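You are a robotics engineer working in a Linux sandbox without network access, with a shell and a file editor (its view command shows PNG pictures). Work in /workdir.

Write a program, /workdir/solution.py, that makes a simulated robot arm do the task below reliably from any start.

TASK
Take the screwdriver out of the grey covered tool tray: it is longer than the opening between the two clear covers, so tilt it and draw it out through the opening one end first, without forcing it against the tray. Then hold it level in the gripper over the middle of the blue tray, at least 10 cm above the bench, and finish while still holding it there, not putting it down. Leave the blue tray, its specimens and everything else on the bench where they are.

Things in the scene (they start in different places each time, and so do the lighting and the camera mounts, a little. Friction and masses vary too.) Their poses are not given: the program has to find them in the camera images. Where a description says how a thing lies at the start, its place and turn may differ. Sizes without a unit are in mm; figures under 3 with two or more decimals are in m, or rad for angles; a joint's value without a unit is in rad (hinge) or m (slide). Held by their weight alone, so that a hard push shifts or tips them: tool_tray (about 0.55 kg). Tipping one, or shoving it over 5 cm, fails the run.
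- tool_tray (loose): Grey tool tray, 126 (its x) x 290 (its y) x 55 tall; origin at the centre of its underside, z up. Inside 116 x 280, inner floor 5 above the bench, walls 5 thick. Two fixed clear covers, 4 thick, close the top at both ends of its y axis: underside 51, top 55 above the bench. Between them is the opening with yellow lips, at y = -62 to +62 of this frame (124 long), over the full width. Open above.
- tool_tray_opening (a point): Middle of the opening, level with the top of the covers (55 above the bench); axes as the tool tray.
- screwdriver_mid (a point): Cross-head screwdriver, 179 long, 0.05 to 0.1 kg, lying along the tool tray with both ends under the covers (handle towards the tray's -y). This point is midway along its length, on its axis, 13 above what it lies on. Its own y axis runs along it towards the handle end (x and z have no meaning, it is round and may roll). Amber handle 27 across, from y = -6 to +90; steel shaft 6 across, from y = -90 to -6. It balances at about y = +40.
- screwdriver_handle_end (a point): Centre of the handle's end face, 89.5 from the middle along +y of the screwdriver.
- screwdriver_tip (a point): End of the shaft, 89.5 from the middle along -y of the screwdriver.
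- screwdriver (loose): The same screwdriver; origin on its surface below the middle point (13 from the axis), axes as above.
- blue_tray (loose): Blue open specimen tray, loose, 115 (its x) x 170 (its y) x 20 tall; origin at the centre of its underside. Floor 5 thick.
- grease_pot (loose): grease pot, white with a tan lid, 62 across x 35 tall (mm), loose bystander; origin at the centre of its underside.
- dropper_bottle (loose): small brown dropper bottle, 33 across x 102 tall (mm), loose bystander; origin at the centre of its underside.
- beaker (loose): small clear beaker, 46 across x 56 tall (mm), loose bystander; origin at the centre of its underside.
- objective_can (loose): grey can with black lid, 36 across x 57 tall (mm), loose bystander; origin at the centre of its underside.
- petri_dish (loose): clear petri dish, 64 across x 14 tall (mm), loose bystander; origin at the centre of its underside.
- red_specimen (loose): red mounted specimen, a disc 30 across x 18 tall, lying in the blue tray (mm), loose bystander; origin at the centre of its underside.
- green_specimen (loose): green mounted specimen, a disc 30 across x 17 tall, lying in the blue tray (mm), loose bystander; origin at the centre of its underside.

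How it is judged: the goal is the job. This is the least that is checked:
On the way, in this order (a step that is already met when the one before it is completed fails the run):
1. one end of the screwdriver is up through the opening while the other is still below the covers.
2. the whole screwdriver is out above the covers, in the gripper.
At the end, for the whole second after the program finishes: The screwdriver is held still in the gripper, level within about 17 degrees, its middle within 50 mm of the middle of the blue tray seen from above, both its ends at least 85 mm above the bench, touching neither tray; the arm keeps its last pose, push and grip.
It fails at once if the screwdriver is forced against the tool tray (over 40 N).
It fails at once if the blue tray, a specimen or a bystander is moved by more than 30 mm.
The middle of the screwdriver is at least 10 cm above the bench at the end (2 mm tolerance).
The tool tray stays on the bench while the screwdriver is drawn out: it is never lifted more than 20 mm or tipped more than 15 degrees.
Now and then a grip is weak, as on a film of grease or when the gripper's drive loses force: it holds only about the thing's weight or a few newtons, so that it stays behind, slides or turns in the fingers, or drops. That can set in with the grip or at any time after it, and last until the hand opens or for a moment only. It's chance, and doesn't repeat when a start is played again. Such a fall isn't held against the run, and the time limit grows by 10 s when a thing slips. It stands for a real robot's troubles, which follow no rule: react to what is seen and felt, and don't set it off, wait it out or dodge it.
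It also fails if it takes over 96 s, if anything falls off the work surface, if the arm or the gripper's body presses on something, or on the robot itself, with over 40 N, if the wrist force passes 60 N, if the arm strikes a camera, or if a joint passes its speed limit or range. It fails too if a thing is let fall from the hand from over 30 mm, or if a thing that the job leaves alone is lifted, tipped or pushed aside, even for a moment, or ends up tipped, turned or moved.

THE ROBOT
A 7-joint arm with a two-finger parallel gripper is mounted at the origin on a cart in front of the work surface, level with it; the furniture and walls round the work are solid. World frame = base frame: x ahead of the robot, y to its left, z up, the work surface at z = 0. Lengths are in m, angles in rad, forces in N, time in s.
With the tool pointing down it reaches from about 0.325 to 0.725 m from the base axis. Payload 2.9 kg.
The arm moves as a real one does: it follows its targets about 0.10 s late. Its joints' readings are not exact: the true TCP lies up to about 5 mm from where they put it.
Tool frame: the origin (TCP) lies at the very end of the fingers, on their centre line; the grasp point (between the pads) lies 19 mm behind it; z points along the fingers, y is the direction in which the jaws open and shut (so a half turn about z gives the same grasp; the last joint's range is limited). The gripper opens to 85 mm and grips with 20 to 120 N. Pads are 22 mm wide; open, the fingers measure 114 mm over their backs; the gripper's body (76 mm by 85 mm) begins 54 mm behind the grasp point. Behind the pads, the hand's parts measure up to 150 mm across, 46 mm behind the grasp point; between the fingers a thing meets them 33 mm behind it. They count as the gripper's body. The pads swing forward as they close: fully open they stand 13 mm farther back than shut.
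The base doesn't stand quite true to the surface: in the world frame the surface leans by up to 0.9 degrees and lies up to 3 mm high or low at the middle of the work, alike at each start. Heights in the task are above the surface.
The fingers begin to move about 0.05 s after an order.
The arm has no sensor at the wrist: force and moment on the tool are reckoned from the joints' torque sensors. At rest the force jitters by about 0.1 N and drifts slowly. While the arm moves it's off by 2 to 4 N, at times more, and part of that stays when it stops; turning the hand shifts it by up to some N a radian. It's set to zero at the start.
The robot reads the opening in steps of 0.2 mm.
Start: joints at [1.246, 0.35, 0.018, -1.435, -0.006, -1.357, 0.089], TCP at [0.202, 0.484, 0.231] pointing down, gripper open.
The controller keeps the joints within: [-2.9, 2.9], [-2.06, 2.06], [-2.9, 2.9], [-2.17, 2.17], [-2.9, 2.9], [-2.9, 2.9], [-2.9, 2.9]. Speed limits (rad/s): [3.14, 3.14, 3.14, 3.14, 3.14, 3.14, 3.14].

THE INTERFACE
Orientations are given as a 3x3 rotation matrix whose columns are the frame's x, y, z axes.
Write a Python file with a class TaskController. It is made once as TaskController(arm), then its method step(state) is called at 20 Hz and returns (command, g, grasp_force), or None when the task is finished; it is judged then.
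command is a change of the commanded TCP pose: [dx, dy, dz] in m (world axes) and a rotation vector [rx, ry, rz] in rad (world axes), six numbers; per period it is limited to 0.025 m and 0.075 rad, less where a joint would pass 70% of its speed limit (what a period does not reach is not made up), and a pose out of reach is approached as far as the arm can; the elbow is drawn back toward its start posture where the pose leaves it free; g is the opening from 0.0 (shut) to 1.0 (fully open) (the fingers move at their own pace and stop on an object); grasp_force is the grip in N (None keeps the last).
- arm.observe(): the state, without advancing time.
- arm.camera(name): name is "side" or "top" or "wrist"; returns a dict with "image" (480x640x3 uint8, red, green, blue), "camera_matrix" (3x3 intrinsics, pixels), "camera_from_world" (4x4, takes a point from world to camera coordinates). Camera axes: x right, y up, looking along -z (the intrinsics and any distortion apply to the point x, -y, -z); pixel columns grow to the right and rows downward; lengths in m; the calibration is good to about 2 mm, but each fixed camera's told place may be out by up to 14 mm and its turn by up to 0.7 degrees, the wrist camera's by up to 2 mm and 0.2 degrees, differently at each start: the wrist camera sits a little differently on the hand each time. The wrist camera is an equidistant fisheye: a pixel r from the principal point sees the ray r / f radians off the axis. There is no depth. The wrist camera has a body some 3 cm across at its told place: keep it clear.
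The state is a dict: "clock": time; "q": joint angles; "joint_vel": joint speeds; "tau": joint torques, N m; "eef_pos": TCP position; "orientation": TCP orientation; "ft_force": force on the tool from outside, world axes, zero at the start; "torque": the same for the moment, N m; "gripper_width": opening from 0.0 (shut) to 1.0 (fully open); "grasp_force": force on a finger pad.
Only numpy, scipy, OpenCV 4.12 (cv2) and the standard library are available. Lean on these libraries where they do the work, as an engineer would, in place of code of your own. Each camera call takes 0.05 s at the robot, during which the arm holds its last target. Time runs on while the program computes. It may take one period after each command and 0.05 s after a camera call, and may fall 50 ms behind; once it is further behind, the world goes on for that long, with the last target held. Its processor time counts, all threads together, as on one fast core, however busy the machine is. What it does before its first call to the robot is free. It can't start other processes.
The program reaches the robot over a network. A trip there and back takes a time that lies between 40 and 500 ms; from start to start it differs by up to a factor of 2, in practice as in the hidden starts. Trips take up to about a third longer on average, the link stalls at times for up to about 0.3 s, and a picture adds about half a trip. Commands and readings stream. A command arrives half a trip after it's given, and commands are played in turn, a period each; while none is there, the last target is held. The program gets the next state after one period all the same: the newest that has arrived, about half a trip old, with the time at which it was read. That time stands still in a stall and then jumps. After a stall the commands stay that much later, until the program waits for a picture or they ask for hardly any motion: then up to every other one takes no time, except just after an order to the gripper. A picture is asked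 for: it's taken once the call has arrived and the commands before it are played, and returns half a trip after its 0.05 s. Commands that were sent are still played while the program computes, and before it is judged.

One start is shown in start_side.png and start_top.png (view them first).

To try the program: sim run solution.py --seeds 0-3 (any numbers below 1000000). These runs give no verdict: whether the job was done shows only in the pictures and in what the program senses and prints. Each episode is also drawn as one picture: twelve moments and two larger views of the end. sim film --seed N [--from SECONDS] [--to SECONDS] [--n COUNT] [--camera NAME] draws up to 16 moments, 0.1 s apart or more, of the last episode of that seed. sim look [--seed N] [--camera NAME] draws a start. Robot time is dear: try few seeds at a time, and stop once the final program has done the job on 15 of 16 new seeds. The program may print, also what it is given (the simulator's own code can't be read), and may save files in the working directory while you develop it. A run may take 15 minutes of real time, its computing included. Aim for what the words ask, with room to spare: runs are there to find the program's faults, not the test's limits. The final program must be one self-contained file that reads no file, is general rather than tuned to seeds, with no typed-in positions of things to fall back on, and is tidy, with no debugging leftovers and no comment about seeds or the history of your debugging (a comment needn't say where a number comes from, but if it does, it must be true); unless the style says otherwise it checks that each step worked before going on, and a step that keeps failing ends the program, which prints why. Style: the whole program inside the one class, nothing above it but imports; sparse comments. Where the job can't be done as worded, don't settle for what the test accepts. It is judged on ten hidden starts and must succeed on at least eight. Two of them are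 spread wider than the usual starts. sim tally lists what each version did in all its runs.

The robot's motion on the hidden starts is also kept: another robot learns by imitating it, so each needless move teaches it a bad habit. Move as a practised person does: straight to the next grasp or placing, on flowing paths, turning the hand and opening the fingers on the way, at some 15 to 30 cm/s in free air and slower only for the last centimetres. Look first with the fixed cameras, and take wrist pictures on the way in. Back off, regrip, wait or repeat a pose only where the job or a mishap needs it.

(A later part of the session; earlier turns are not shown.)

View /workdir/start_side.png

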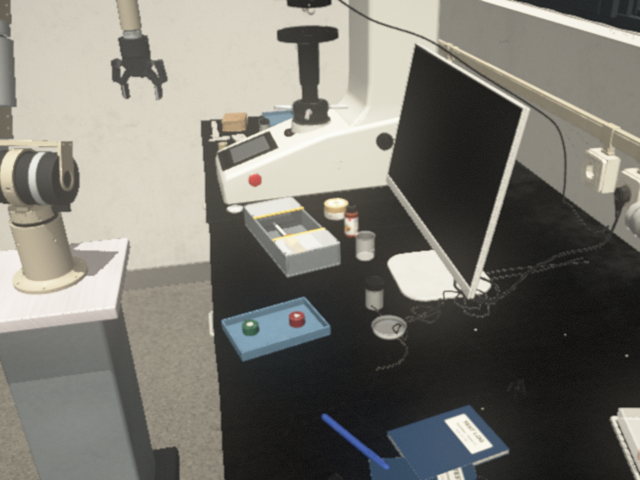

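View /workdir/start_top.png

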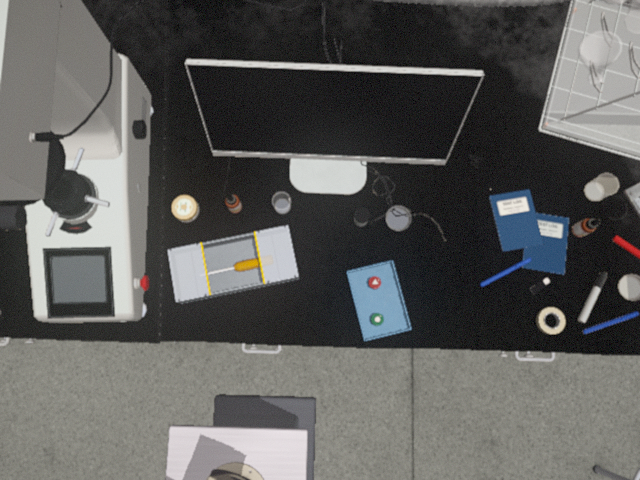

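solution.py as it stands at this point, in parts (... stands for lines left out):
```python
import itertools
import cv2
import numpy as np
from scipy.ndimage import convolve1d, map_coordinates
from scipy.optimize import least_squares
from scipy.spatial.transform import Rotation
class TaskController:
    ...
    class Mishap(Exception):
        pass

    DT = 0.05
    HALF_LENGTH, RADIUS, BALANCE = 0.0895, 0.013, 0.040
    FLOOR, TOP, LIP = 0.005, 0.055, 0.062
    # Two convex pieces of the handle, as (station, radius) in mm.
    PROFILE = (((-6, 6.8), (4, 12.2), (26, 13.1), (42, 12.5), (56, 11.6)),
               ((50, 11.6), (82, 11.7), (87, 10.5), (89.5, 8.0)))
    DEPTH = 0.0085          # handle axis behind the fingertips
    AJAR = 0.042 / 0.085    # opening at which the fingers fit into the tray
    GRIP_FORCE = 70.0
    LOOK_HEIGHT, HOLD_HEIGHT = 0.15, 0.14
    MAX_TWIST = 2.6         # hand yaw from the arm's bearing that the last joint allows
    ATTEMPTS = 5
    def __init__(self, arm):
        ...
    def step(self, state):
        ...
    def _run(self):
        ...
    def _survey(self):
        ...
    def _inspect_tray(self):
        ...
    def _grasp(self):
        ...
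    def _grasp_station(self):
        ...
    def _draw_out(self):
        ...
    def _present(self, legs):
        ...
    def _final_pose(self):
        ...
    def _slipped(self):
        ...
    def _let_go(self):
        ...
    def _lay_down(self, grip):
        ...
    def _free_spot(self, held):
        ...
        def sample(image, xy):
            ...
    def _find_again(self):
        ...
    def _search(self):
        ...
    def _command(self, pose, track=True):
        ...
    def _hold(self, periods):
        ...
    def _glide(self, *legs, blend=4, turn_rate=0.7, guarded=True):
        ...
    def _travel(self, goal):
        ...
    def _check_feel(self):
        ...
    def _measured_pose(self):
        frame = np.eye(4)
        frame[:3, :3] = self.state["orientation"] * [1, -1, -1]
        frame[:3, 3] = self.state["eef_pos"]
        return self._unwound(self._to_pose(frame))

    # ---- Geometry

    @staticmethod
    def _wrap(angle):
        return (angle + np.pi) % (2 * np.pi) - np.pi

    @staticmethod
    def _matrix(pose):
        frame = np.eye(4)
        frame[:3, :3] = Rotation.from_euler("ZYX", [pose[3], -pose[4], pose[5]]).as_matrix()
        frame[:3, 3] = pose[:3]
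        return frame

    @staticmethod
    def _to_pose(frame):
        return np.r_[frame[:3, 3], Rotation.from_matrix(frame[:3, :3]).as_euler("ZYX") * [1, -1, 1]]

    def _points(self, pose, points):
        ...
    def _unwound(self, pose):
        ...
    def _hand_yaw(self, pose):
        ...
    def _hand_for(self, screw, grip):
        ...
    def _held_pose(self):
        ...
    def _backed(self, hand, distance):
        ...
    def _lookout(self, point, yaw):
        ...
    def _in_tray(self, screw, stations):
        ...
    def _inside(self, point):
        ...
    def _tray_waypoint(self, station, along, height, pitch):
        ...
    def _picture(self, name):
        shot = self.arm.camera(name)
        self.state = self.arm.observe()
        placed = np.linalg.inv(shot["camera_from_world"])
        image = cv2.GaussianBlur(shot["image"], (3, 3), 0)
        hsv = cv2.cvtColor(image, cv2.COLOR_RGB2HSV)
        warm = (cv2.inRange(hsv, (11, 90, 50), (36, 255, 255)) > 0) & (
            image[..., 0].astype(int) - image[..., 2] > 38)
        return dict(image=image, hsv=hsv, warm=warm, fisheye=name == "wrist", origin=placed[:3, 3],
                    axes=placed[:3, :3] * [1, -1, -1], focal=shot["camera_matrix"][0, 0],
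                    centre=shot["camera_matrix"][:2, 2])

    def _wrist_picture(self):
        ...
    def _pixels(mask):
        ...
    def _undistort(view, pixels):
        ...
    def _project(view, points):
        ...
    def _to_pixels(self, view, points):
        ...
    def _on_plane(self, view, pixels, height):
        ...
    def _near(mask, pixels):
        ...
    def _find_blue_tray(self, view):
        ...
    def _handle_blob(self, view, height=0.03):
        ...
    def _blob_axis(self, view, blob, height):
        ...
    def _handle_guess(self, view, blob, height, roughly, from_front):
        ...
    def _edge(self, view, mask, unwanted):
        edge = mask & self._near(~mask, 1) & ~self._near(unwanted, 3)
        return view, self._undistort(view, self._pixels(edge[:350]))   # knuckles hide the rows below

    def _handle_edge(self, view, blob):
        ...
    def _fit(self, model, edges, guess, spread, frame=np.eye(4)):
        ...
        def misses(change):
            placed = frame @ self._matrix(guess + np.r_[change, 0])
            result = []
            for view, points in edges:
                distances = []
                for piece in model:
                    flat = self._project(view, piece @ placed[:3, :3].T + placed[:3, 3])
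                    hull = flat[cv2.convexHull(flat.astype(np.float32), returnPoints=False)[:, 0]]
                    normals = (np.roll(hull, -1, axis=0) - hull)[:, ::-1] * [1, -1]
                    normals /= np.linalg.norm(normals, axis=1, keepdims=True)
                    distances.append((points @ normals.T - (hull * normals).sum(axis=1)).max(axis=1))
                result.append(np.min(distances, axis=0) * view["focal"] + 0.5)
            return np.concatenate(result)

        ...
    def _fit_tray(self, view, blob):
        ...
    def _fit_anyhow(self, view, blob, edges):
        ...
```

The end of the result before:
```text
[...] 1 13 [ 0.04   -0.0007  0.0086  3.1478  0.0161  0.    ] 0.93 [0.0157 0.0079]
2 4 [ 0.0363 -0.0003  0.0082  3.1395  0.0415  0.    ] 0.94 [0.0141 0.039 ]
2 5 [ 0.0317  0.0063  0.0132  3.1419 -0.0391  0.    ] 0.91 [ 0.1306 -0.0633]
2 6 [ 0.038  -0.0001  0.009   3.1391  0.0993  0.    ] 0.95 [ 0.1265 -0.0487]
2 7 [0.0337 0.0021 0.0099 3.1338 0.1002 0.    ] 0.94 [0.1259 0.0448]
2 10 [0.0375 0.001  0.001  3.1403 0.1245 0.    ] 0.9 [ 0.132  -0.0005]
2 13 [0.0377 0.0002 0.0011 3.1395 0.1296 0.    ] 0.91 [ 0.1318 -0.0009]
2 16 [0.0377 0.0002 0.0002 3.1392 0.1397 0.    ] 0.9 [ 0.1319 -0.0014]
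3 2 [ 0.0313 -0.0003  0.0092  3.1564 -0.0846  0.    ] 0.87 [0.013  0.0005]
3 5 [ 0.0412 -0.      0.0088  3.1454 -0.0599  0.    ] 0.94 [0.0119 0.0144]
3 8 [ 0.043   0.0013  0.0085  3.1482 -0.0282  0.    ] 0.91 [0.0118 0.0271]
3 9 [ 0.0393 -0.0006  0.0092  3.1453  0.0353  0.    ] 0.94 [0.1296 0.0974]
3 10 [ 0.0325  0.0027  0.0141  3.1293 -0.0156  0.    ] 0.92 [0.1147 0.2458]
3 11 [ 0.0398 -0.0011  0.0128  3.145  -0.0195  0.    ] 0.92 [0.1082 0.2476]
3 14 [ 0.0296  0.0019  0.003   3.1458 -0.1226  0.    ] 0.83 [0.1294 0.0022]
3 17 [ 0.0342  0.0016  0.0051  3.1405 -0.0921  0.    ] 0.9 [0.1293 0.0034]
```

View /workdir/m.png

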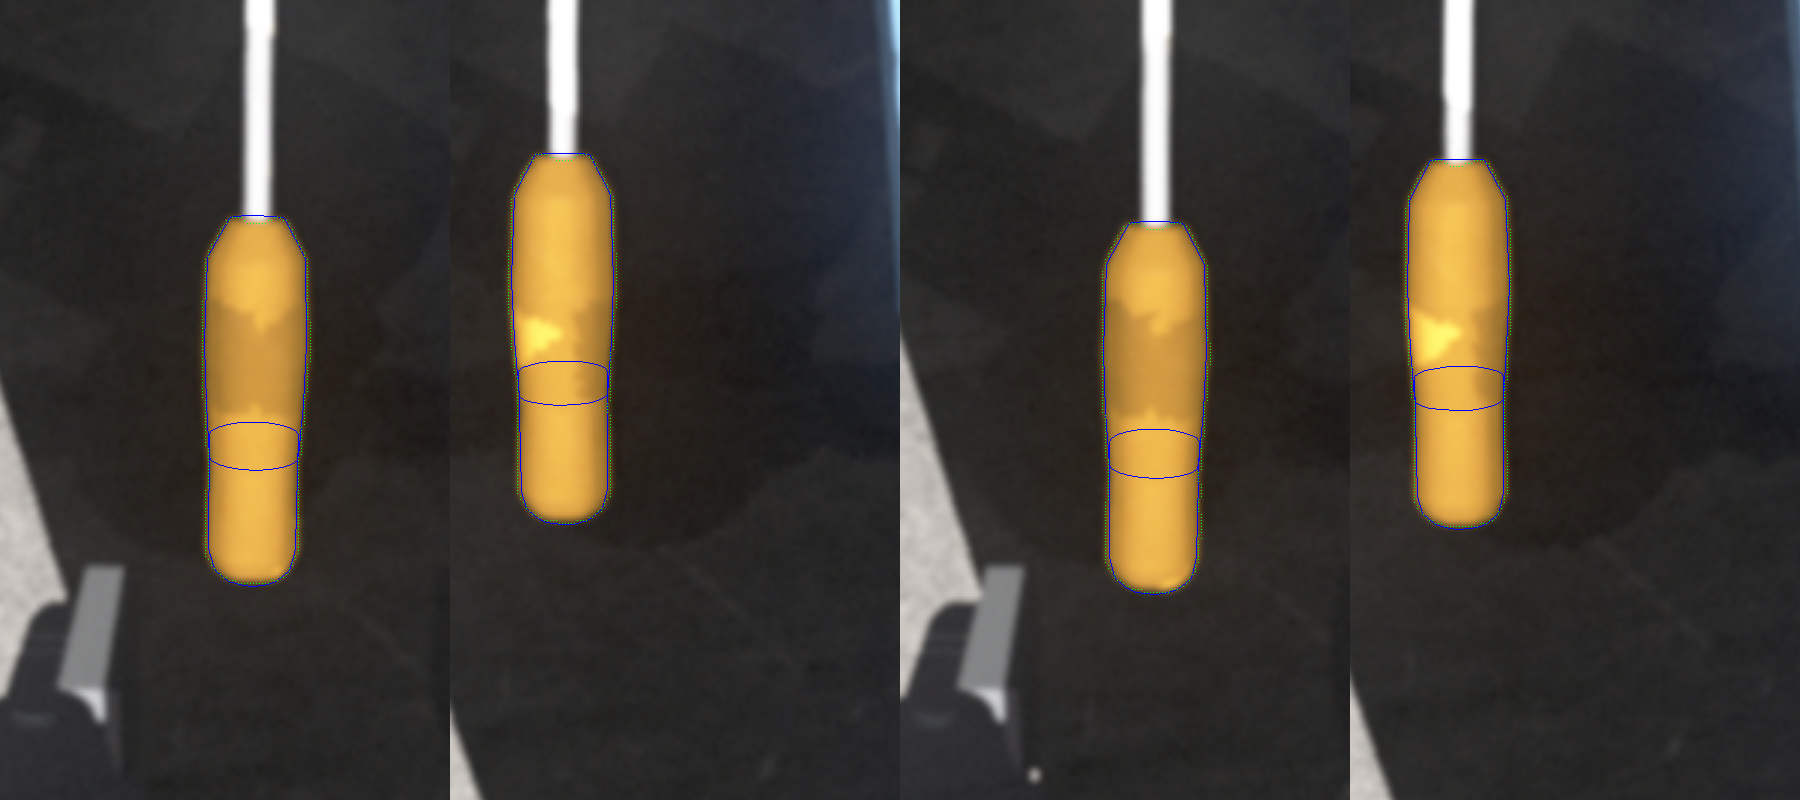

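```bash
cd /workdir; python3 - <<'E'
s=open('solution.py').read()
s=s.replace("""        return view, self._undistort(view, self._pixels(edge[:350]))   # knuckles hide the rows below""",
"""        pixels = self._pixels(edge[:350])   # the knuckles hide the rows below
        soft = cv2.GaussianBlur(mask.astype(np.float32), (0, 0), 1.5)
        normals = -np.column_stack([self._sample(cv2.Sobel(soft, -1, *order), pixels)
                                    for order in ((1, 0), (0, 1))])
        normals /= np.linalg.norm(normals, axis=1, keepdims=True) + 1e-9
        across = np.array([self._sample(view["chroma"], pixels + step * normals)
                           for step in np.arange(-3, 3.1, 0.5)])
        fall = np.maximum(-np.diff(across, axis=0), 1e-3) ** 2
        offsets = np.arange(-2.75, 3, 0.5) @ fall / fall.sum(axis=0)
        return view, self._undistort(view, pixels + offsets[:, None] * normals)""")
s=s.replace(""" * view["focal"] + 0.5)""",""" * view["focal"])""")
s=s.replace("""        warm = (cv2.inRange(hsv, (11, 90, 50), (36, 255, 255)) > 0) & (
            image[..., 0].astype(int) - image[..., 2] > 38)
        return dict(image=image, hsv=hsv, warm=warm, fisheye=name == "wrist", origin=placed[:3, 3],
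                    axes=placed[:3, :3] * [1, -1, -1], focal=shot["camera_matrix"][0, 0],
                    centre=shot["camera_matrix"][:2, 2])""","""        chroma = image[..., 0].astype(np.float32) - image[..., 2]
        warm = (cv2.inRange(hsv, (11, 90, 50), (36, 255, 255)) > 0) & (chroma > 38)
        return dict(image=image, hsv=hsv, chroma=chroma, warm=warm, fisheye=name == "wrist",
                    origin=placed[:3, 3], axes=placed[:3, :3] * [1, -1, -1],
                    focal=shot["camera_matrix"][0, 0], centre=shot["camera_matrix"][:2, 2])""")
s=s.replace("""    @staticmethod
    def _undistort""","""    @staticmethod
    def _sample(image, pixels):
        return map_coordinates(image, pixels.T[::-1], order=1, output=float)

    @staticmethod
    def _undistort""")
open('solution.py','w').write(s)
E
cat > c5.py <<'E'
exec(open('show.py').read())
L=[pickle.load(open(f,'rb')) for f in F[:4]]
for gam in (1,1.5,2.2):
 print('gamma',gam);prof={'bench':[],'tray':[]};pit=[];lz=[]
 for k,(log,pics,notes) in enumerate(L):
  tray=[x[2] for x in notes if x[1]][0];P=t._to_pose(tray);mount=None
  for i,c in enumerate(pics):
    if c['name']!='wrist': continue
    v=view(c);im=(v['image']/255.)**gam*255;v['chroma']=(im[...,0]-im[...,2]).astype(np.float32);t.tray=P
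    C=np.linalg.inv(c['camera_from_world']);hp=t._measured_pose()
    if mount is None:
        mount=np.linalg.inv(C)@t._matrix(hp);P=t.tray=t._fit_tray(v,t._handle_blob(v));lz.append(P[2])
    if c['state']['gripper_width']<.35:
      b=t._handle_blob(v,hp[2]+.0085)
      x,q=t._fit(t.handle_model,[t._handle_edge(v,b)],np.array([.04,0,.0085,np.pi,0,0]),[.03,.002,.008,.05,.5],C@mount);print('  ',k,i,x[:5],round(q,2),hp[[2,4]]);continue
    b=t._handle_blob(v);cen,yaw=t._blob_axis(v,b,.015)
    tr=np.linalg.norm(cen[:2]-P[:2])<.1
    e=t._handle_edge(v,b);h=P[2]+.013+.005*tr
    g=t._handle_guess(v,b,h,P[3],True);x,q=t._fit(t.handle_model,[e],g,[.02,.02,1e-4,.3,1e-3])
    d=np.c_[e[1],np.ones(len(e[1]))]@v['axes'].T;d/=np.linalg.norm(d,axis=1,keepdims=True);O=v['origin']
    a_=t._matrix(x)[:3,0];m=x[:3];n=np.cross(d,a_);nn=np.linalg.norm(n,axis=1);rho=abs((O-m)@n.T)/nn
    s_=(np.cross(O-m,d)*(-n)).sum(1)/nn**2;s_*=np.sign(np.median(s_));prof['tray' if tr else 'bench'].append(np.c_[s_,rho]*1e3)
 print('tray z',np.array(lz))
 for n,p in prof.items():
    p=np.vstack(p);print(n,[(k,round(float(np.median(p[abs(p[:,0]-k)<1,1])),1)) for k in list(range(-4,8,2))+list(range(8,82,4))+[83,85,87,89] if (abs(p[:,0]-k)<1).any()])
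E
python3 c5.py
```

```text
gamma 1
   0 4 [ 0.0366 -0.0002  0.0099  3.1431  0.0193] 0.95 [0.0173 0.0504]
   0 7 [ 0.0376 -0.0001  0.0105  3.1428  0.0221] 0.95 [0.0162 0.0439]
   0 10 [0.039  0.     0.0113 3.1455 0.0057] 0.94 [0.0172 0.0441]
   0 13 [ 0.0382 -0.0002  0.0088  3.1401  0.038 ] 0.95 [0.017  0.0536]
   1 4 [ 0.0389  0.0005  0.0127  3.1458 -0.0442] 0.93 [ 0.0146 -0.001 ]
   1 7 [0.0371 0.0004 0.0095 3.145  0.0112] 0.94 [0.0159 0.0118]
   1 10 [ 0.0376  0.0004  0.0111  3.144  -0.0031] 0.94 [ 0.0148 -0.0009]
   1 13 [ 0.0374  0.0005  0.0115  3.1484 -0.0328] 0.94 [0.0157 0.0079]
   2 4 [0.0371 0.0004 0.011  3.1436 0.0013] 0.93 [0.0141 0.039 ]
   2 5 [ 0.0376  0.0006  0.0143  3.1485 -0.0735] 0.91 [ 0.1306 -0.0633]
   2 6 [ 0.0374  0.0005  0.0127  3.1463 -0.0342] 0.92 [ 0.1265 -0.0487]
   2 7 [ 0.0373  0.0005  0.0132  3.1477 -0.0485] 0.92 [0.1259 0.0448]
   2 10 [ 0.0371  0.0005  0.0021  3.149  -0.0184] 0.88 [ 0.132  -0.0005]
   2 13 [ 0.0372  0.0005  0.002   3.1482 -0.0147] 0.89 [ 0.1318 -0.0009]
   2 16 [ 0.0372  0.0005  0.0017  3.1484 -0.0128] 0.88 [ 0.1319 -0.0014]
   3 2 [ 0.0314  0.0008  0.0108  3.1595 -0.1139] 0.87 [0.013  0.0005]
   3 5 [ 0.0408  0.0008  0.0106  3.1454 -0.0311] 0.94 [0.0119 0.0144]
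   3 8 [ 0.0409  0.0007  0.0119  3.1456 -0.0072] 0.93 [0.0118 0.0271]
   3 9 [ 0.041   0.0008  0.0135  3.1493 -0.0405] 0.92 [0.1296 0.0974]
   3 10 [ 0.0407  0.0007  0.0124  3.1453 -0.0108] 0.93 [0.1147 0.2458]
   3 11 [ 0.0406  0.0007  0.0122  3.1459 -0.0098] 0.93 [0.1082 0.2476]
   3 14 [ 0.0361  0.0007  0.0054  3.1596 -0.1509] 0.84 [0.1294 0.0022]
   3 17 [ 0.0398  0.0008  0.0075  3.1531 -0.1234] 0.88 [0.1293 0.0034]
tray z [ 0.0004  0.0008 -0.0009 -0.0015]
bench [(-4, 7.5), (-2, 9.5), (0, 10.5), (2, 11.5), (4, 12.3), (6, 12.6), (8, 12.7), (12, 12.9), (16, 13.1), (20, 13.2), (24, 13.3), (28, 13.5), (32, 13.3), (36, 13.1), (40, 12.9), (44, 12.5), (48, 12.3), (52, 12.1), (56, 11.7), (60, 11.6), (64, 11.8), (68, 12.0), (72, 12.1), (76, 12.3), (80, 12.4), (83, 12.2), (85, 11.6), (87, 10.6), (89, 9.1)]
tray [(-4, 7.8), (-2, 8.9), (0, 10.0), (2, 11.1), (4, 11.8), (6, 12.1), (8, 12.2), (12, 12.4), (16, 12.6), (20, 12.7), (24, 12.9), (28, 13.0), (32, 12.8), (36, 12.6), (40, 12.3), (44, 12.0), (48, 11.8), (52, 11.5), (56, 11.3), (60, 11.1), (64, 11.3), (68, 11.4), (72, 11.6), (76, 11.7), (80, 11.9), (83, 11.7), (85, 11.0), (87, 10.0), (89, 8.4)]
gamma 1.5
   0 4 [ 0.037   0.0001  0.0125  3.1515 -0.0611] 0.91 [0.0173 0.0504]
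   0 7 [ 0.038   0.0001  0.0129  3.1503 -0.0534] 0.92 [0.0162 0.0439]
   0 10 [ 0.0392  0.0002  0.013   3.1501 -0.0496] 0.93 [0.0172 0.0441]
   0 13 [ 0.0385  0.      0.0108  3.1458 -0.0202] 0.92 [0.017  0.0536]
   1 4 [ 0.0391  0.0006  0.0145  3.1501 -0.1088] 0.92 [ 0.0146 -0.001 ]
   1 7 [ 0.0373  0.0006  0.0122  3.1514 -0.0783] 0.9 [0.0159 0.0118]
   1 10 [ 0.0378  0.0006  0.0134  3.1488 -0.0813] 0.89 [ 0.0148 -0.0009]
   1 13 [ 0.0375  0.0007  0.0135  3.1533 -0.1003] 0.92 [0.0157 0.0079]
   2 4 [ 0.0374  0.0005  0.0128  3.1482 -0.0594] 0.91 [0.0141 0.039 ]
   2 5 [ 0.0375  0.0005  0.0133  3.1479 -0.0681] 0.91 [ 0.1306 -0.0633]
   2 6 [ 0.0374  0.0005  0.0129  3.148  -0.0592] 0.91 [ 0.1265 -0.0487]
   2 7 [ 0.0373  0.0005  0.0131  3.1489 -0.066 ] 0.91 [0.1259 0.0448]
   2 10 [ 0.0371  0.0006  0.003   3.1524 -0.0652] 0.88 [ 0.132  -0.0005]
   2 13 [ 0.0373  0.0006  0.0029  3.1519 -0.0627] 0.88 [ 0.1318 -0.0009]
   2 16 [ 0.0373  0.0006  0.0027  3.1521 -0.0628] 0.87 [ 0.1319 -0.0014]
   3 2 [ 0.0315  0.0008  0.0114  3.1619 -0.1453] 0.86 [0.013  0.0005]
   3 5 [ 0.0409  0.0008  0.0114  3.1462 -0.0562] 0.94 [0.0119 0.0144]
   3 8 [ 0.041   0.0008  0.0131  3.1489 -0.0508] 0.92 [0.0118 0.0271]
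   3 9 [ 0.0411  0.0009  0.0138  3.1515 -0.0652] 0.92 [0.1296 0.0974]
   3 10 [ 0.0408  0.0008  0.0131  3.1495 -0.0517] 0.92 [0.1147 0.2458]
   3 11 [ 0.0407  0.0008  0.013   3.1499 -0.0521] 0.92 [0.1082 0.2476]
   3 14 [ 0.0362  0.0007  0.0055  3.1617 -0.1721] 0.83 [0.1294 0.0022]
   3 17 [ 0.0398  0.0008  0.0076  3.1546 -0.1438] 0.87 [0.1293 0.0034]
tray z [ 0.0008  0.0011 -0.0006 -0.001 ]
bench [(-4, 8.0), (-2, 9.3), (0, 10.4), (2, 11.4), (4, 12.1), (6, 12.3), (8, 12.5), (12, 12.6), (16, 12.8), (20, 12.9), (24, 13.1), (28, 13.3), (32, 13.0), (36, 12.8), (40, 12.6), (44, 12.2), (48, 12.0), (52, 11.8), (56, 11.5), (60, 11.3), (64, 11.6), (68, 11.8), (72, 11.8), (76, 12.1), (80, 12.1), (83, 11.9), (85, 11.1), (87, 10.2), (89, 8.3)]
tray [(-4, 7.8), (-2, 8.9), (0, 10.0), (2, 11.1), (4, 11.9), (6, 12.2), (8, 12.3), (12, 12.5), (16, 12.7), (20, 12.8), (24, 13.0), (28, 13.1), (32, 12.9), (36, 12.6), (40, 12.4), (44, 12.1), (48, 11.8), (52, 11.6), (56, 11.4), (60, 11.2), (64, 11.4), (68, 11.5), (72, 11.7), (76, 11.8), (80, 11.9), (83, 11.7), (85, 11.0), (87, 9.8), (89, 8.3)]
gamma 2.2
   0 4 [ 0.0374  0.0004  0.0144  3.1577 -0.1155] 0.9 [0.0173 0.0504]
   0 7 [ 0.0384  0.0004  0.0148  3.1564 -0.107 ] 0.9 [0.0162 0.0439]
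   0 10 [ 0.0395  0.0003  0.0142  3.1536 -0.089 ] 0.9 [0.0172 0.0441]
   0 13 [ 0.0389  0.0003  0.0136  3.1541 -0.1002] 0.89 [0.017  0.0536]
   1 4 [ 0.0393  0.0007  0.0168  3.1563 -0.1828] 0.9 [ 0.0146 -0.001 ]
   1 7 [ 0.0376  0.0008  0.0146  3.1579 -0.1547] 0.86 [0.0159 0.0118]
   1 10 [ 0.038   0.0008  0.0157  3.1542 -0.1518] 0.87 [ 0.0148 -0.0009]
   1 13 [ 0.0378  0.0009  0.0159  3.1603 -0.1784] 0.89 [0.0157 0.0079]
   2 4 [ 0.0376  0.0006  0.014   3.1518 -0.1028] 0.9 [0.0141 0.039 ]
   2 5 [ 0.0373  0.0004  0.012   3.1473 -0.0615] 0.91 [ 0.1306 -0.0633]
   2 6 [ 0.0375  0.0005  0.013   3.1501 -0.0856] 0.91 [ 0.1265 -0.0487]
   2 7 [ 0.0373  0.0005  0.0129  3.1506 -0.085 ] 0.9 [0.1259 0.0448]
   2 10 [ 0.0372  0.0006  0.003   3.1546 -0.092 ] 0.87 [ 0.132  -0.0005]
   2 13 [ 0.0373  0.0006  0.0029  3.1541 -0.0895] 0.87 [ 0.1318 -0.0009]
   2 16 [ 0.0373  0.0006  0.0027  3.1544 -0.0908] 0.87 [ 0.1319 -0.0014]
   3 2 [ 0.0317  0.0009  0.0121  3.1646 -0.1829] 0.84 [0.013  0.0005]
   3 5 [ 0.041   0.0008  0.0117  3.146  -0.0652] 0.94 [0.0119 0.0144]
   3 8 [ 0.0412  0.0008  0.0139  3.1509 -0.0795] 0.9 [0.0118 0.0271]
   3 9 [ 0.0411  0.0009  0.014   3.1537 -0.0899] 0.91 [0.1296 0.0974]
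   3 10 [ 0.0408  0.0008  0.0129  3.1525 -0.0717] 0.92 [0.1147 0.2458]
   3 11 [ 0.0408  0.0008  0.0129  3.1525 -0.0734] 0.91 [0.1082 0.2476]
   3 14 [ 0.0362  0.0008  0.0055  3.164  -0.1948] 0.83 [0.1294 0.0022]
   3 17 [ 0.0399  0.0009  0.0075  3.1562 -0.163 ] 0.87 [0.1293 0.0034]
tray z [ 0.0015  0.0016 -0.     -0.0004]
bench [(-4, 7.9), (-2, 9.1), (0, 10.1), (2, 11.2), (4, 11.8), (6, 12.1), (8, 12.2), (12, 12.3), (16, 12.6), (20, 12.7), (24, 12.9), (28, 13.0), (32, 12.8), (36, 12.6), (40, 12.3), (44, 11.9), (48, 11.7), (52, 11.5), (56, 11.2), (60, 11.1), (64, 11.4), (68, 11.5), (72, 11.6), (76, 11.7), (80, 11.8), (83, 11.4), (85, 10.6), (87, 9.3), (89, 6.0)]
tray [(-4, 7.6), (-2, 8.9), (0, 10.0), (2, 11.2), (4, 11.9), (6, 12.3), (8, 12.4), (12, 12.6), (16, 12.7), (20, 12.9), (24, 13.1), (28, 13.2), (32, 13.0), (36, 12.7), (40, 12.5), (44, 12.1), (48, 11.9), (52, 11.6), (56, 11.4), (60, 11.3), (64, 11.5), (68, 11.6), (72, 11.7), (76, 11.8), (80, 12.0), (83, 11.7), (85, 10.8), (87, 9.7), (89, 8.1)]
```

```bash
cd /workdir; python3 - <<'E'
s=open('solution.py').read()
s=s.replace("""(((-6, 6.8), (4, 12.2), (26, 13.1), (42, 12.5), (56, 11.6)),
               ((50, 11.6), (82, 11.7), (87, 10.5), (89.5, 8.0)))""","""(((-6, 6.8), (4.5, 12.2), (28, 13.2), (60, 11.2), (65, 10.8)),
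               ((55, 11.0), (81, 12.0), (86, 10.6), (89.5, 7.5)))""")
open('solution.py','w').write(s)
s=open('c5.py').read().replace("(1,1.5,2.2)","(1.5,2)")
s=s.replace("    d=np.c_[e[1]","""    if i>1:
      if last is not None and last[0]==i-1:
        y,q=t._fit_anyhow(v,b,[last[1],e]);print('      two',tr,round((y[2]+.03*np.sin(y[4])-h)*1e3,1),y[4].round(3),round(q,2),np.linalg.norm(last[1][0]['origin']-v['origin']).round(3))
      last=(i,e)
    d=np.c_[e[1]""").replace("mount=None\n","mount=last=None\n").split(" for n,p in prof")[0]
open('c5.py','w').write(s)
E
python3 c5.py
```

```text
gamma 1.5
      two True 0.3 -0.023 1.0 0.04
   0 4 [ 0.037   0.      0.0113  3.146  -0.0066] 0.88 [0.0173 0.0504]
      two True 1.0 -0.031 1.0 0.047
   0 7 [0.038  0.     0.0117 3.145  0.0001] 0.91 [0.0162 0.0439]
      two True 0.8 -0.032 0.99 0.05
   0 10 [0.0393 0.0001 0.0118 3.1452 0.0019] 0.91 [0.0172 0.0441]
      two True 1.3 -0.036 0.99 0.05
   0 13 [ 0.0386 -0.0001  0.0102  3.1423  0.0148] 0.89 [0.017  0.0536]
      two True -2.2 -0.012 0.99 0.045
   1 4 [ 0.0391  0.0005  0.0142  3.1479 -0.0846] 0.91 [ 0.0146 -0.001 ]
      two True -1.2 -0.029 1.0 0.048
   1 7 [ 0.0374  0.0006  0.0118  3.1492 -0.0533] 0.89 [0.0159 0.0118]
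      two True -1.3 -0.027 1.0 0.046
   1 10 [ 0.0379  0.0006  0.0131  3.1471 -0.0598] 0.89 [ 0.0148 -0.0009]
      two True -1.1 -0.028 1.0 0.052
   1 13 [ 0.0376  0.0006  0.0132  3.1515 -0.0789] 0.94 [0.0157 0.0079]
      two True -0.8 -0.033 1.0 0.04
   2 4 [ 0.0375  0.0005  0.0125  3.145  -0.0319] 0.89 [0.0141 0.039 ]
   2 5 [ 0.0375  0.0005  0.013   3.1449 -0.0411] 0.88 [ 0.1306 -0.0633]
   2 6 [ 0.0375  0.0004  0.0118  3.1427 -0.0055] 0.89 [ 0.1265 -0.0487]
   2 7 [ 0.0374  0.0005  0.0128  3.1456 -0.0382] 0.88 [0.1259 0.0448]
      two False -2.5 -0.031 1.0 0.038
   2 10 [ 0.0371  0.0005  0.0017  3.1471 -0.0033] 0.85 [ 0.132  -0.0005]
      two False -2.5 -0.028 1.0 0.038
   2 13 [0.0373 0.0005 0.0016 3.1463 0.0013] 0.86 [ 0.1318 -0.0009]
      two False -2.9 -0.023 1.0 0.039
   2 16 [0.0373 0.0005 0.0013 3.1464 0.0018] 0.87 [ 0.1319 -0.0014]
   3 2 [ 0.0316  0.0008  0.0116  3.1603 -0.1337] 0.83 [0.013  0.0005]
      two True -0.6 -0.032 0.99 0.047
   3 5 [ 0.041   0.0007  0.0102  3.1418 -0.0058] 0.94 [0.0119 0.0144]
      two True -0.2 -0.043 1.0 0.038
   3 8 [ 0.0411  0.0007  0.0121  3.1442 -0.0011] 0.9 [0.0118 0.0271]
   3 9 [ 0.0411  0.0008  0.0127  3.1467 -0.0146] 0.9 [0.1296 0.0974]
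   3 10 [ 0.0408  0.0007  0.012   3.1447 -0.0014] 0.9 [0.1147 0.2458]
   3 11 [ 0.0408  0.0007  0.0119  3.1449 -0.0011] 0.9 [0.1082 0.2476]
      two False 5.9 0.007 1.0 0.036
   3 14 [ 0.0363  0.0007  0.0054  3.1594 -0.1445] 0.79 [0.1294 0.0022]
      two False 5.8 0.007 1.0 0.043
   3 17 [ 0.0399  0.0008  0.0071  3.1514 -0.1076] 0.85 [0.1293 0.0034]
tray z [ 0.0008  0.0011 -0.0006 -0.001 ]
gamma 2
      two True 0.6 -0.024 1.0 0.04
   0 4 [ 0.0374  0.0003  0.0137  3.1541 -0.0805] 0.89 [0.0173 0.0504]
      two True 1.1 -0.031 1.0 0.047
   0 7 [ 0.0384  0.0003  0.014   3.1526 -0.0692] 0.9 [0.0162 0.0439]
      two True 0.9 -0.032 0.99 0.05
   0 10 [ 0.0395  0.0002  0.0128  3.1483 -0.0309] 0.9 [0.0172 0.0441]
      two True 1.6 -0.04 1.0 0.05
   0 13 [ 0.0389  0.0002  0.012   3.1478 -0.0358] 0.87 [0.017  0.0536]
      two True -2.6 -0.016 1.0 0.045
   1 4 [ 0.0393  0.0007  0.0159  3.1533 -0.1437] 0.9 [ 0.0146 -0.001 ]
      two True -1.3 -0.041 1.0 0.048
   1 7 [ 0.0376  0.0008  0.0137  3.1548 -0.1149] 0.86 [0.0159 0.0118]
      two True -1.5 -0.038 1.0 0.046
   1 10 [ 0.038   0.0007  0.0149  3.1522 -0.1179] 0.87 [ 0.0148 -0.0009]
      two True -1.5 -0.034 1.0 0.052
   1 13 [ 0.0378  0.0008  0.015   3.1573 -0.14  ] 0.89 [0.0157 0.0079]
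      two True -0.6 -0.039 1.0 0.04
   2 4 [ 0.0377  0.0006  0.0135  3.1482 -0.0672] 0.89 [0.0141 0.039 ]
   2 5 [ 0.0374  0.0004  0.012   3.1444 -0.0356] 0.88 [ 0.1306 -0.0633]
   2 6 [ 0.0376  0.0005  0.0127  3.1468 -0.0528] 0.89 [ 0.1265 -0.0487]
   2 7 [ 0.0374  0.0005  0.0127  3.1472 -0.0541] 0.88 [0.1259 0.0448]
      two False -4.3 -0.032 1.0 0.038
   2 10 [ 0.0371  0.0005  0.0017  3.1483 -0.0206] 0.83 [ 0.132  -0.0005]
      two False -4.3 -0.028 1.0 0.038
   2 13 [ 0.0373  0.0005  0.0016  3.1477 -0.017 ] 0.84 [ 0.1318 -0.0009]
      two False -4.6 -0.025 1.0 0.039
   2 16 [ 0.0373  0.0005  0.0013  3.1478 -0.0171] 0.85 [ 0.1319 -0.0014]
   3 2 [ 0.0318  0.0009  0.0122  3.1624 -0.1648] 0.83 [0.013  0.0005]
      two True -0.8 -0.04 0.99 0.047
   3 5 [ 0.041   0.0007  0.0104  3.1416 -0.0124] 0.94 [0.0119 0.0144]
      two True -0.3 -0.047 1.0 0.038
   3 8 [ 0.0412  0.0007  0.0127  3.1461 -0.0249] 0.9 [0.0118 0.0271]
   3 9 [ 0.0411  0.0008  0.013   3.1489 -0.037 ] 0.9 [0.1296 0.0974]
   3 10 [ 0.0409  0.0007  0.0119  3.1471 -0.0175] 0.9 [0.1147 0.2458]
   3 11 [ 0.0409  0.0007  0.0119  3.1472 -0.0192] 0.9 [0.1082 0.2476]
      two False 4.0 0.008 1.0 0.036
   3 14 [ 0.0363  0.0008  0.0053  3.1611 -0.1586] 0.78 [0.1294 0.0022]
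      two False 4.0 0.006 1.0 0.043
   3 17 [ 0.0399  0.0008  0.007   3.1528 -0.1226] 0.84 [0.1293 0.0034]
tray z [ 0.0013  0.0015 -0.0002 -0.0006]
```

```bash
cd /workdir; python3 - <<'E'
s=open('solution.py').read()
s=s.replace("""        chroma = image[..., 0].astype(np.float32) - image[..., 2]
        warm = (cv2.inRange(hsv, (11, 90, 50), (36, 255, 255)) > 0) & (chroma > 38)
""","""        red, blue = image[..., 0].astype(np.float32), image[..., 2].astype(np.float32)
        warm = (cv2.inRange(hsv, (11, 90, 50), (36, 255, 255)) > 0) & (red - blue > 38)
        chroma = red ** 1.4 - blue ** 1.4
""")
open('solution.py','w').write(s)
E
cat > c6.py <<'E'
exec(open('show.py').read())
L=[pickle.load(open(f,'rb')) for f in F[:4]]
o=[]
for k,i in ((0,4),(1,4),(2,4),(3,2),(3,5),(3,14)):
    log,pics,notes=L[k];c=pics[1];v=view(c);mount=c['camera_from_world']@t._matrix(t._measured_pose())
    c=pics[i];v=view(c);C=np.linalg.inv(c['camera_from_world']);b=t._handle_blob(v,t._measured_pose()[2]+.0085);e=t._handle_edge(v,b)
    x,q=t._fit(t.handle_model,[e],np.array([.04,0,.0085,np.pi,0,0]),[.03,.002,.008,.05,.5],C@mount);M=C@mount@t._matrix(x)
    v['image']=(255*(v['image']/255)**.6).astype(np.uint8)
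    o.append(draw(v,M,e[1],4)[780:1680,1220:1540]);print(x,q,np.linalg.inv(mount)[:3,3])
cv2.imwrite('m.png',np.hstack(o))
E
python3 c6.py
```

View /workdir/m.png

```text
[ 0.0369 -0.      0.0109  3.1446  0.0059  0.    ] 0.8878205128205128 [0.0699 0.0122 0.1433]
[ 0.0391  0.0005  0.0138  3.1469 -0.0718  0.    ] 0.9233128834355828 [0.0703 0.0123 0.1432]
[0.0374 0.0004 0.0115 3.1421 0.0012 0.    ] 0.8888888888888888 [0.0711 0.0121 0.1429]
[ 0.0316  0.0008  0.0114  3.1599 -0.1272  0.    ] 0.8297101449275363 [0.0723 0.0124 0.1433]
[ 0.0409  0.0007  0.0101  3.1418 -0.0041  0.    ] 0.9444444444444444 [0.0723 0.0124 0.1433]
[ 0.0363  0.0007  0.0054  3.1591 -0.1411  0.    ] 0.7947019867549668 [0.0723 0.0124 0.1433]
```

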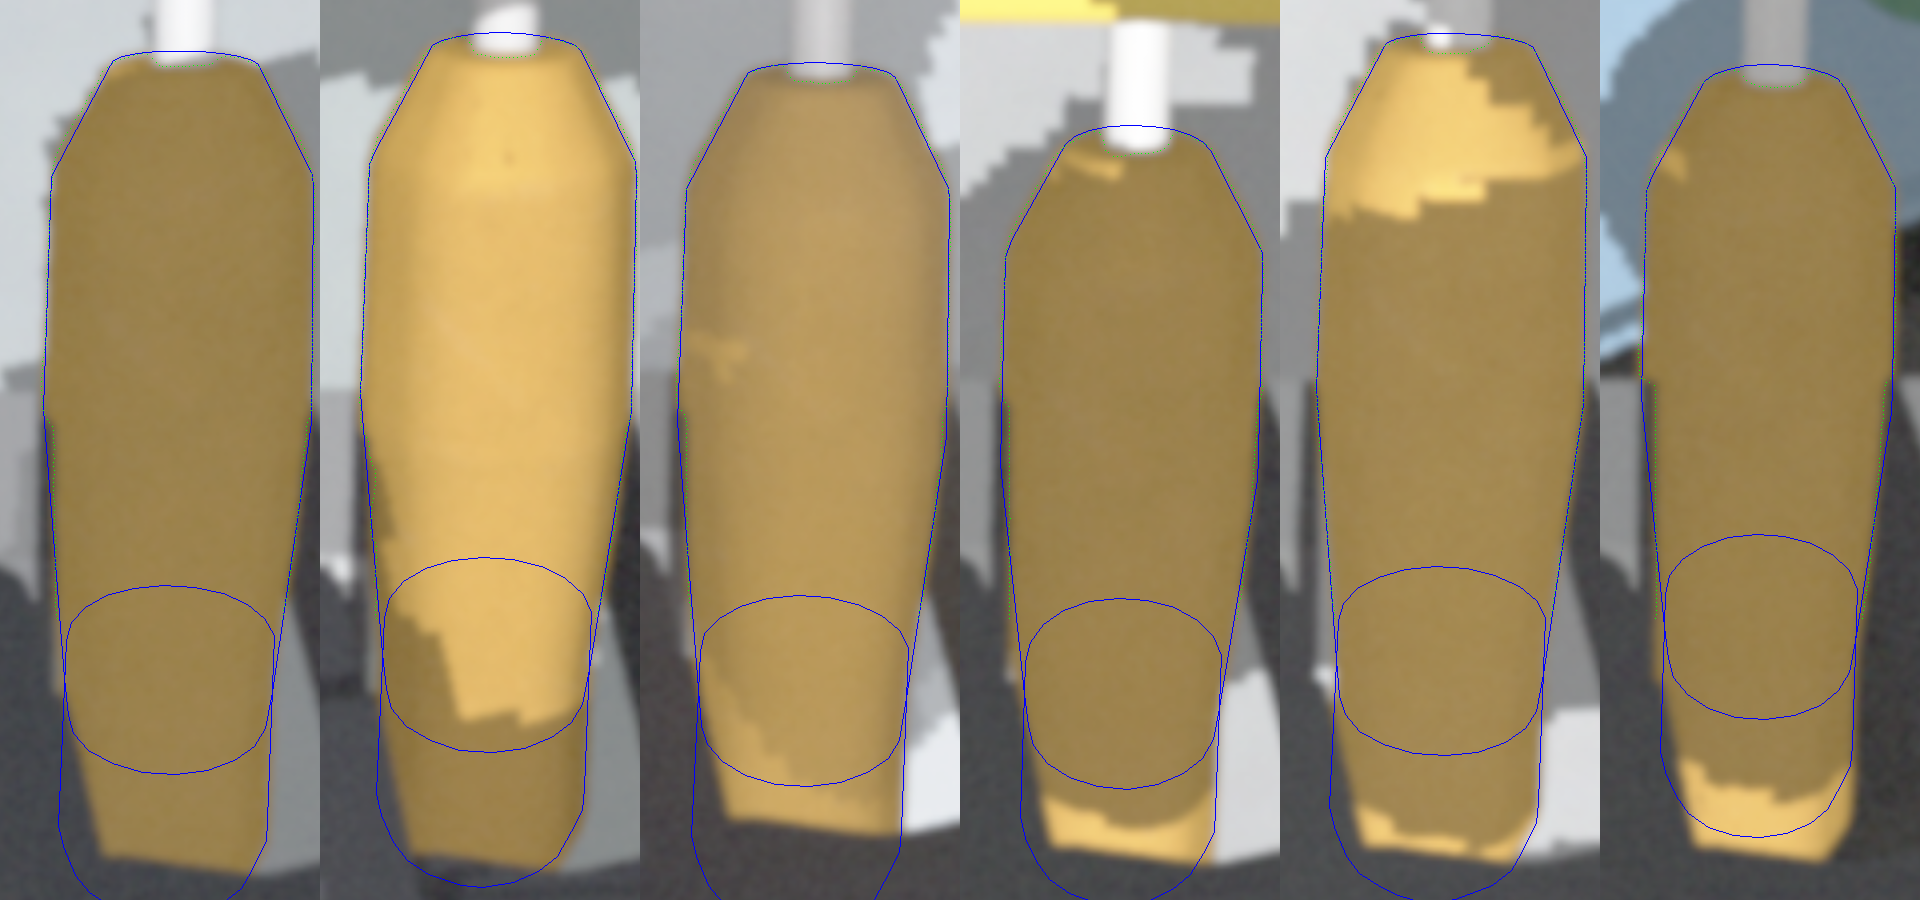

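```bash
cd /workdir; cat > c7.py <<'E'
exec(open('show.py').read())
L=[pickle.load(open(f,'rb')) for f in F[:4]]
for smax,gam in ((0,1.4),(.046,1.4),(.046,1.),(.05,1.2),(1,1.4)):
 R=[]
 for k,(log,pics,notes) in enumerate(L):
  c=pics[1];v=view(c);mount=c['camera_from_world']@t._matrix(t._measured_pose())
  for i,c in enumerate(pics):
    if c['name']!='wrist' or c['state']['gripper_width']>.35: continue
    v=view(c);im=v['image'].astype(np.float32)**gam;v['chroma']=im[...,0]-im[...,2]
    H=np.linalg.inv(c['camera_from_world'])@mount;b=t._handle_blob(v,H[2,3]+.0085);_,p=t._handle_edge(v,b)
    d=np.c_[p,np.ones(len(p))]@v['axes'].T@H[:3,:3];o=(v['origin']-H[:3,3])@H[:3,:3];x=(o+d*(.0085-o[2])/d[:,2:])[:,0]
    st=.032 if (k,i)==(3,2) else .038
    keep=(x>.014)|(st-x>smax)
    x,q=t._fit(t.handle_model,[(v,p[keep])],np.array([st,0,.0085,np.pi,0,0]),[.03,.002,.004,.05,.5],H);R.append(np.r_[x[2],x[4],q])
 R=np.array(R);print(smax,gam);print((R[:,0]*1e3).round(1));print(R[:,1].round(2));print(R[:,2].min())
E
python3 c7.py
```

```text
0 1.4
[10.8 11.2 11.5  9.7 13.7 11.3 12.7 12.7 11.4 12.4 11.7 12.   2.   1.7  1.6 11.3 10.  11.8 12.6 11.9 11.7  5.5  7.1]
[ 0.01  0.01  0.01  0.03 -0.07 -0.04 -0.05 -0.06  0.   -0.01  0.   -0.01 -0.01  0.    0.   -0.12 -0.    0.01 -0.01  0.01  0.01 -0.14 -0.1 ]
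0.7947019867549668
0.046 1.4
[10.9 11.2 11.6  9.6 13.8 10.7 11.9 12.  11.5 12.5 11.8 12.1  2.6  2.4  2.3  8.2  9.8 11.9 12.6 11.9 11.9  6.2  6.8]
[ 0.04  0.05  0.04  0.06 -0.05  0.02  0.01 -0.    0.05  0.03  0.05  0.04  0.05  0.05  0.05  0.25  0.02  0.04  0.03  0.04  0.04 -0.08 -0.03]
0.8535031847133758
0.046 1.0
[ 9.1  9.5 10.6  7.8 11.6  9.  10.4 10.2 10.4 13.4 11.5 12.1  2.6  2.4  2.2  7.9  9.4 11.2 12.3 11.6 11.6  6.2  6.8]
[ 0.1   0.1   0.07  0.11  0.02  0.07  0.06  0.05  0.07  0.03  0.07  0.06  0.07  0.07  0.07  0.25  0.01  0.06  0.06  0.07  0.07 -0.07 -0.01]
0.8535031847133758
0.05 1.2
[ 9.3  9.9 10.7  8.  12.   9.4 10.8 10.7  8.9 10.4  9.6  9.9  0.5  0.4  0.3  8.9  7.5 10.2 10.3  9.8 10.   2.9  4.4]
[0.12 0.11 0.08 0.13 0.02 0.07 0.06 0.06 0.2  0.2  0.2  0.2  0.19 0.19 0.19 0.25 0.14 0.13 0.19 0.18 0.17 0.13 0.13]
0.828125
1 1.4
[ 9.4  9.8 10.1  8.6 10.4  9.1 10.1 10.  10.1 10.7 10.4 10.5  1.1  0.8  0.8  8.7  7.4 10.  10.7 10.5 10.1  2.   3.7]
[0.2  0.19 0.18 0.18 0.18 0.19 0.19 0.19 0.2  0.2  0.2  0.2  0.19 0.19 0.19 0.25 0.18 0.18 0.19 0.19 0.19 0.21 0.18]
0.881578947368421
```

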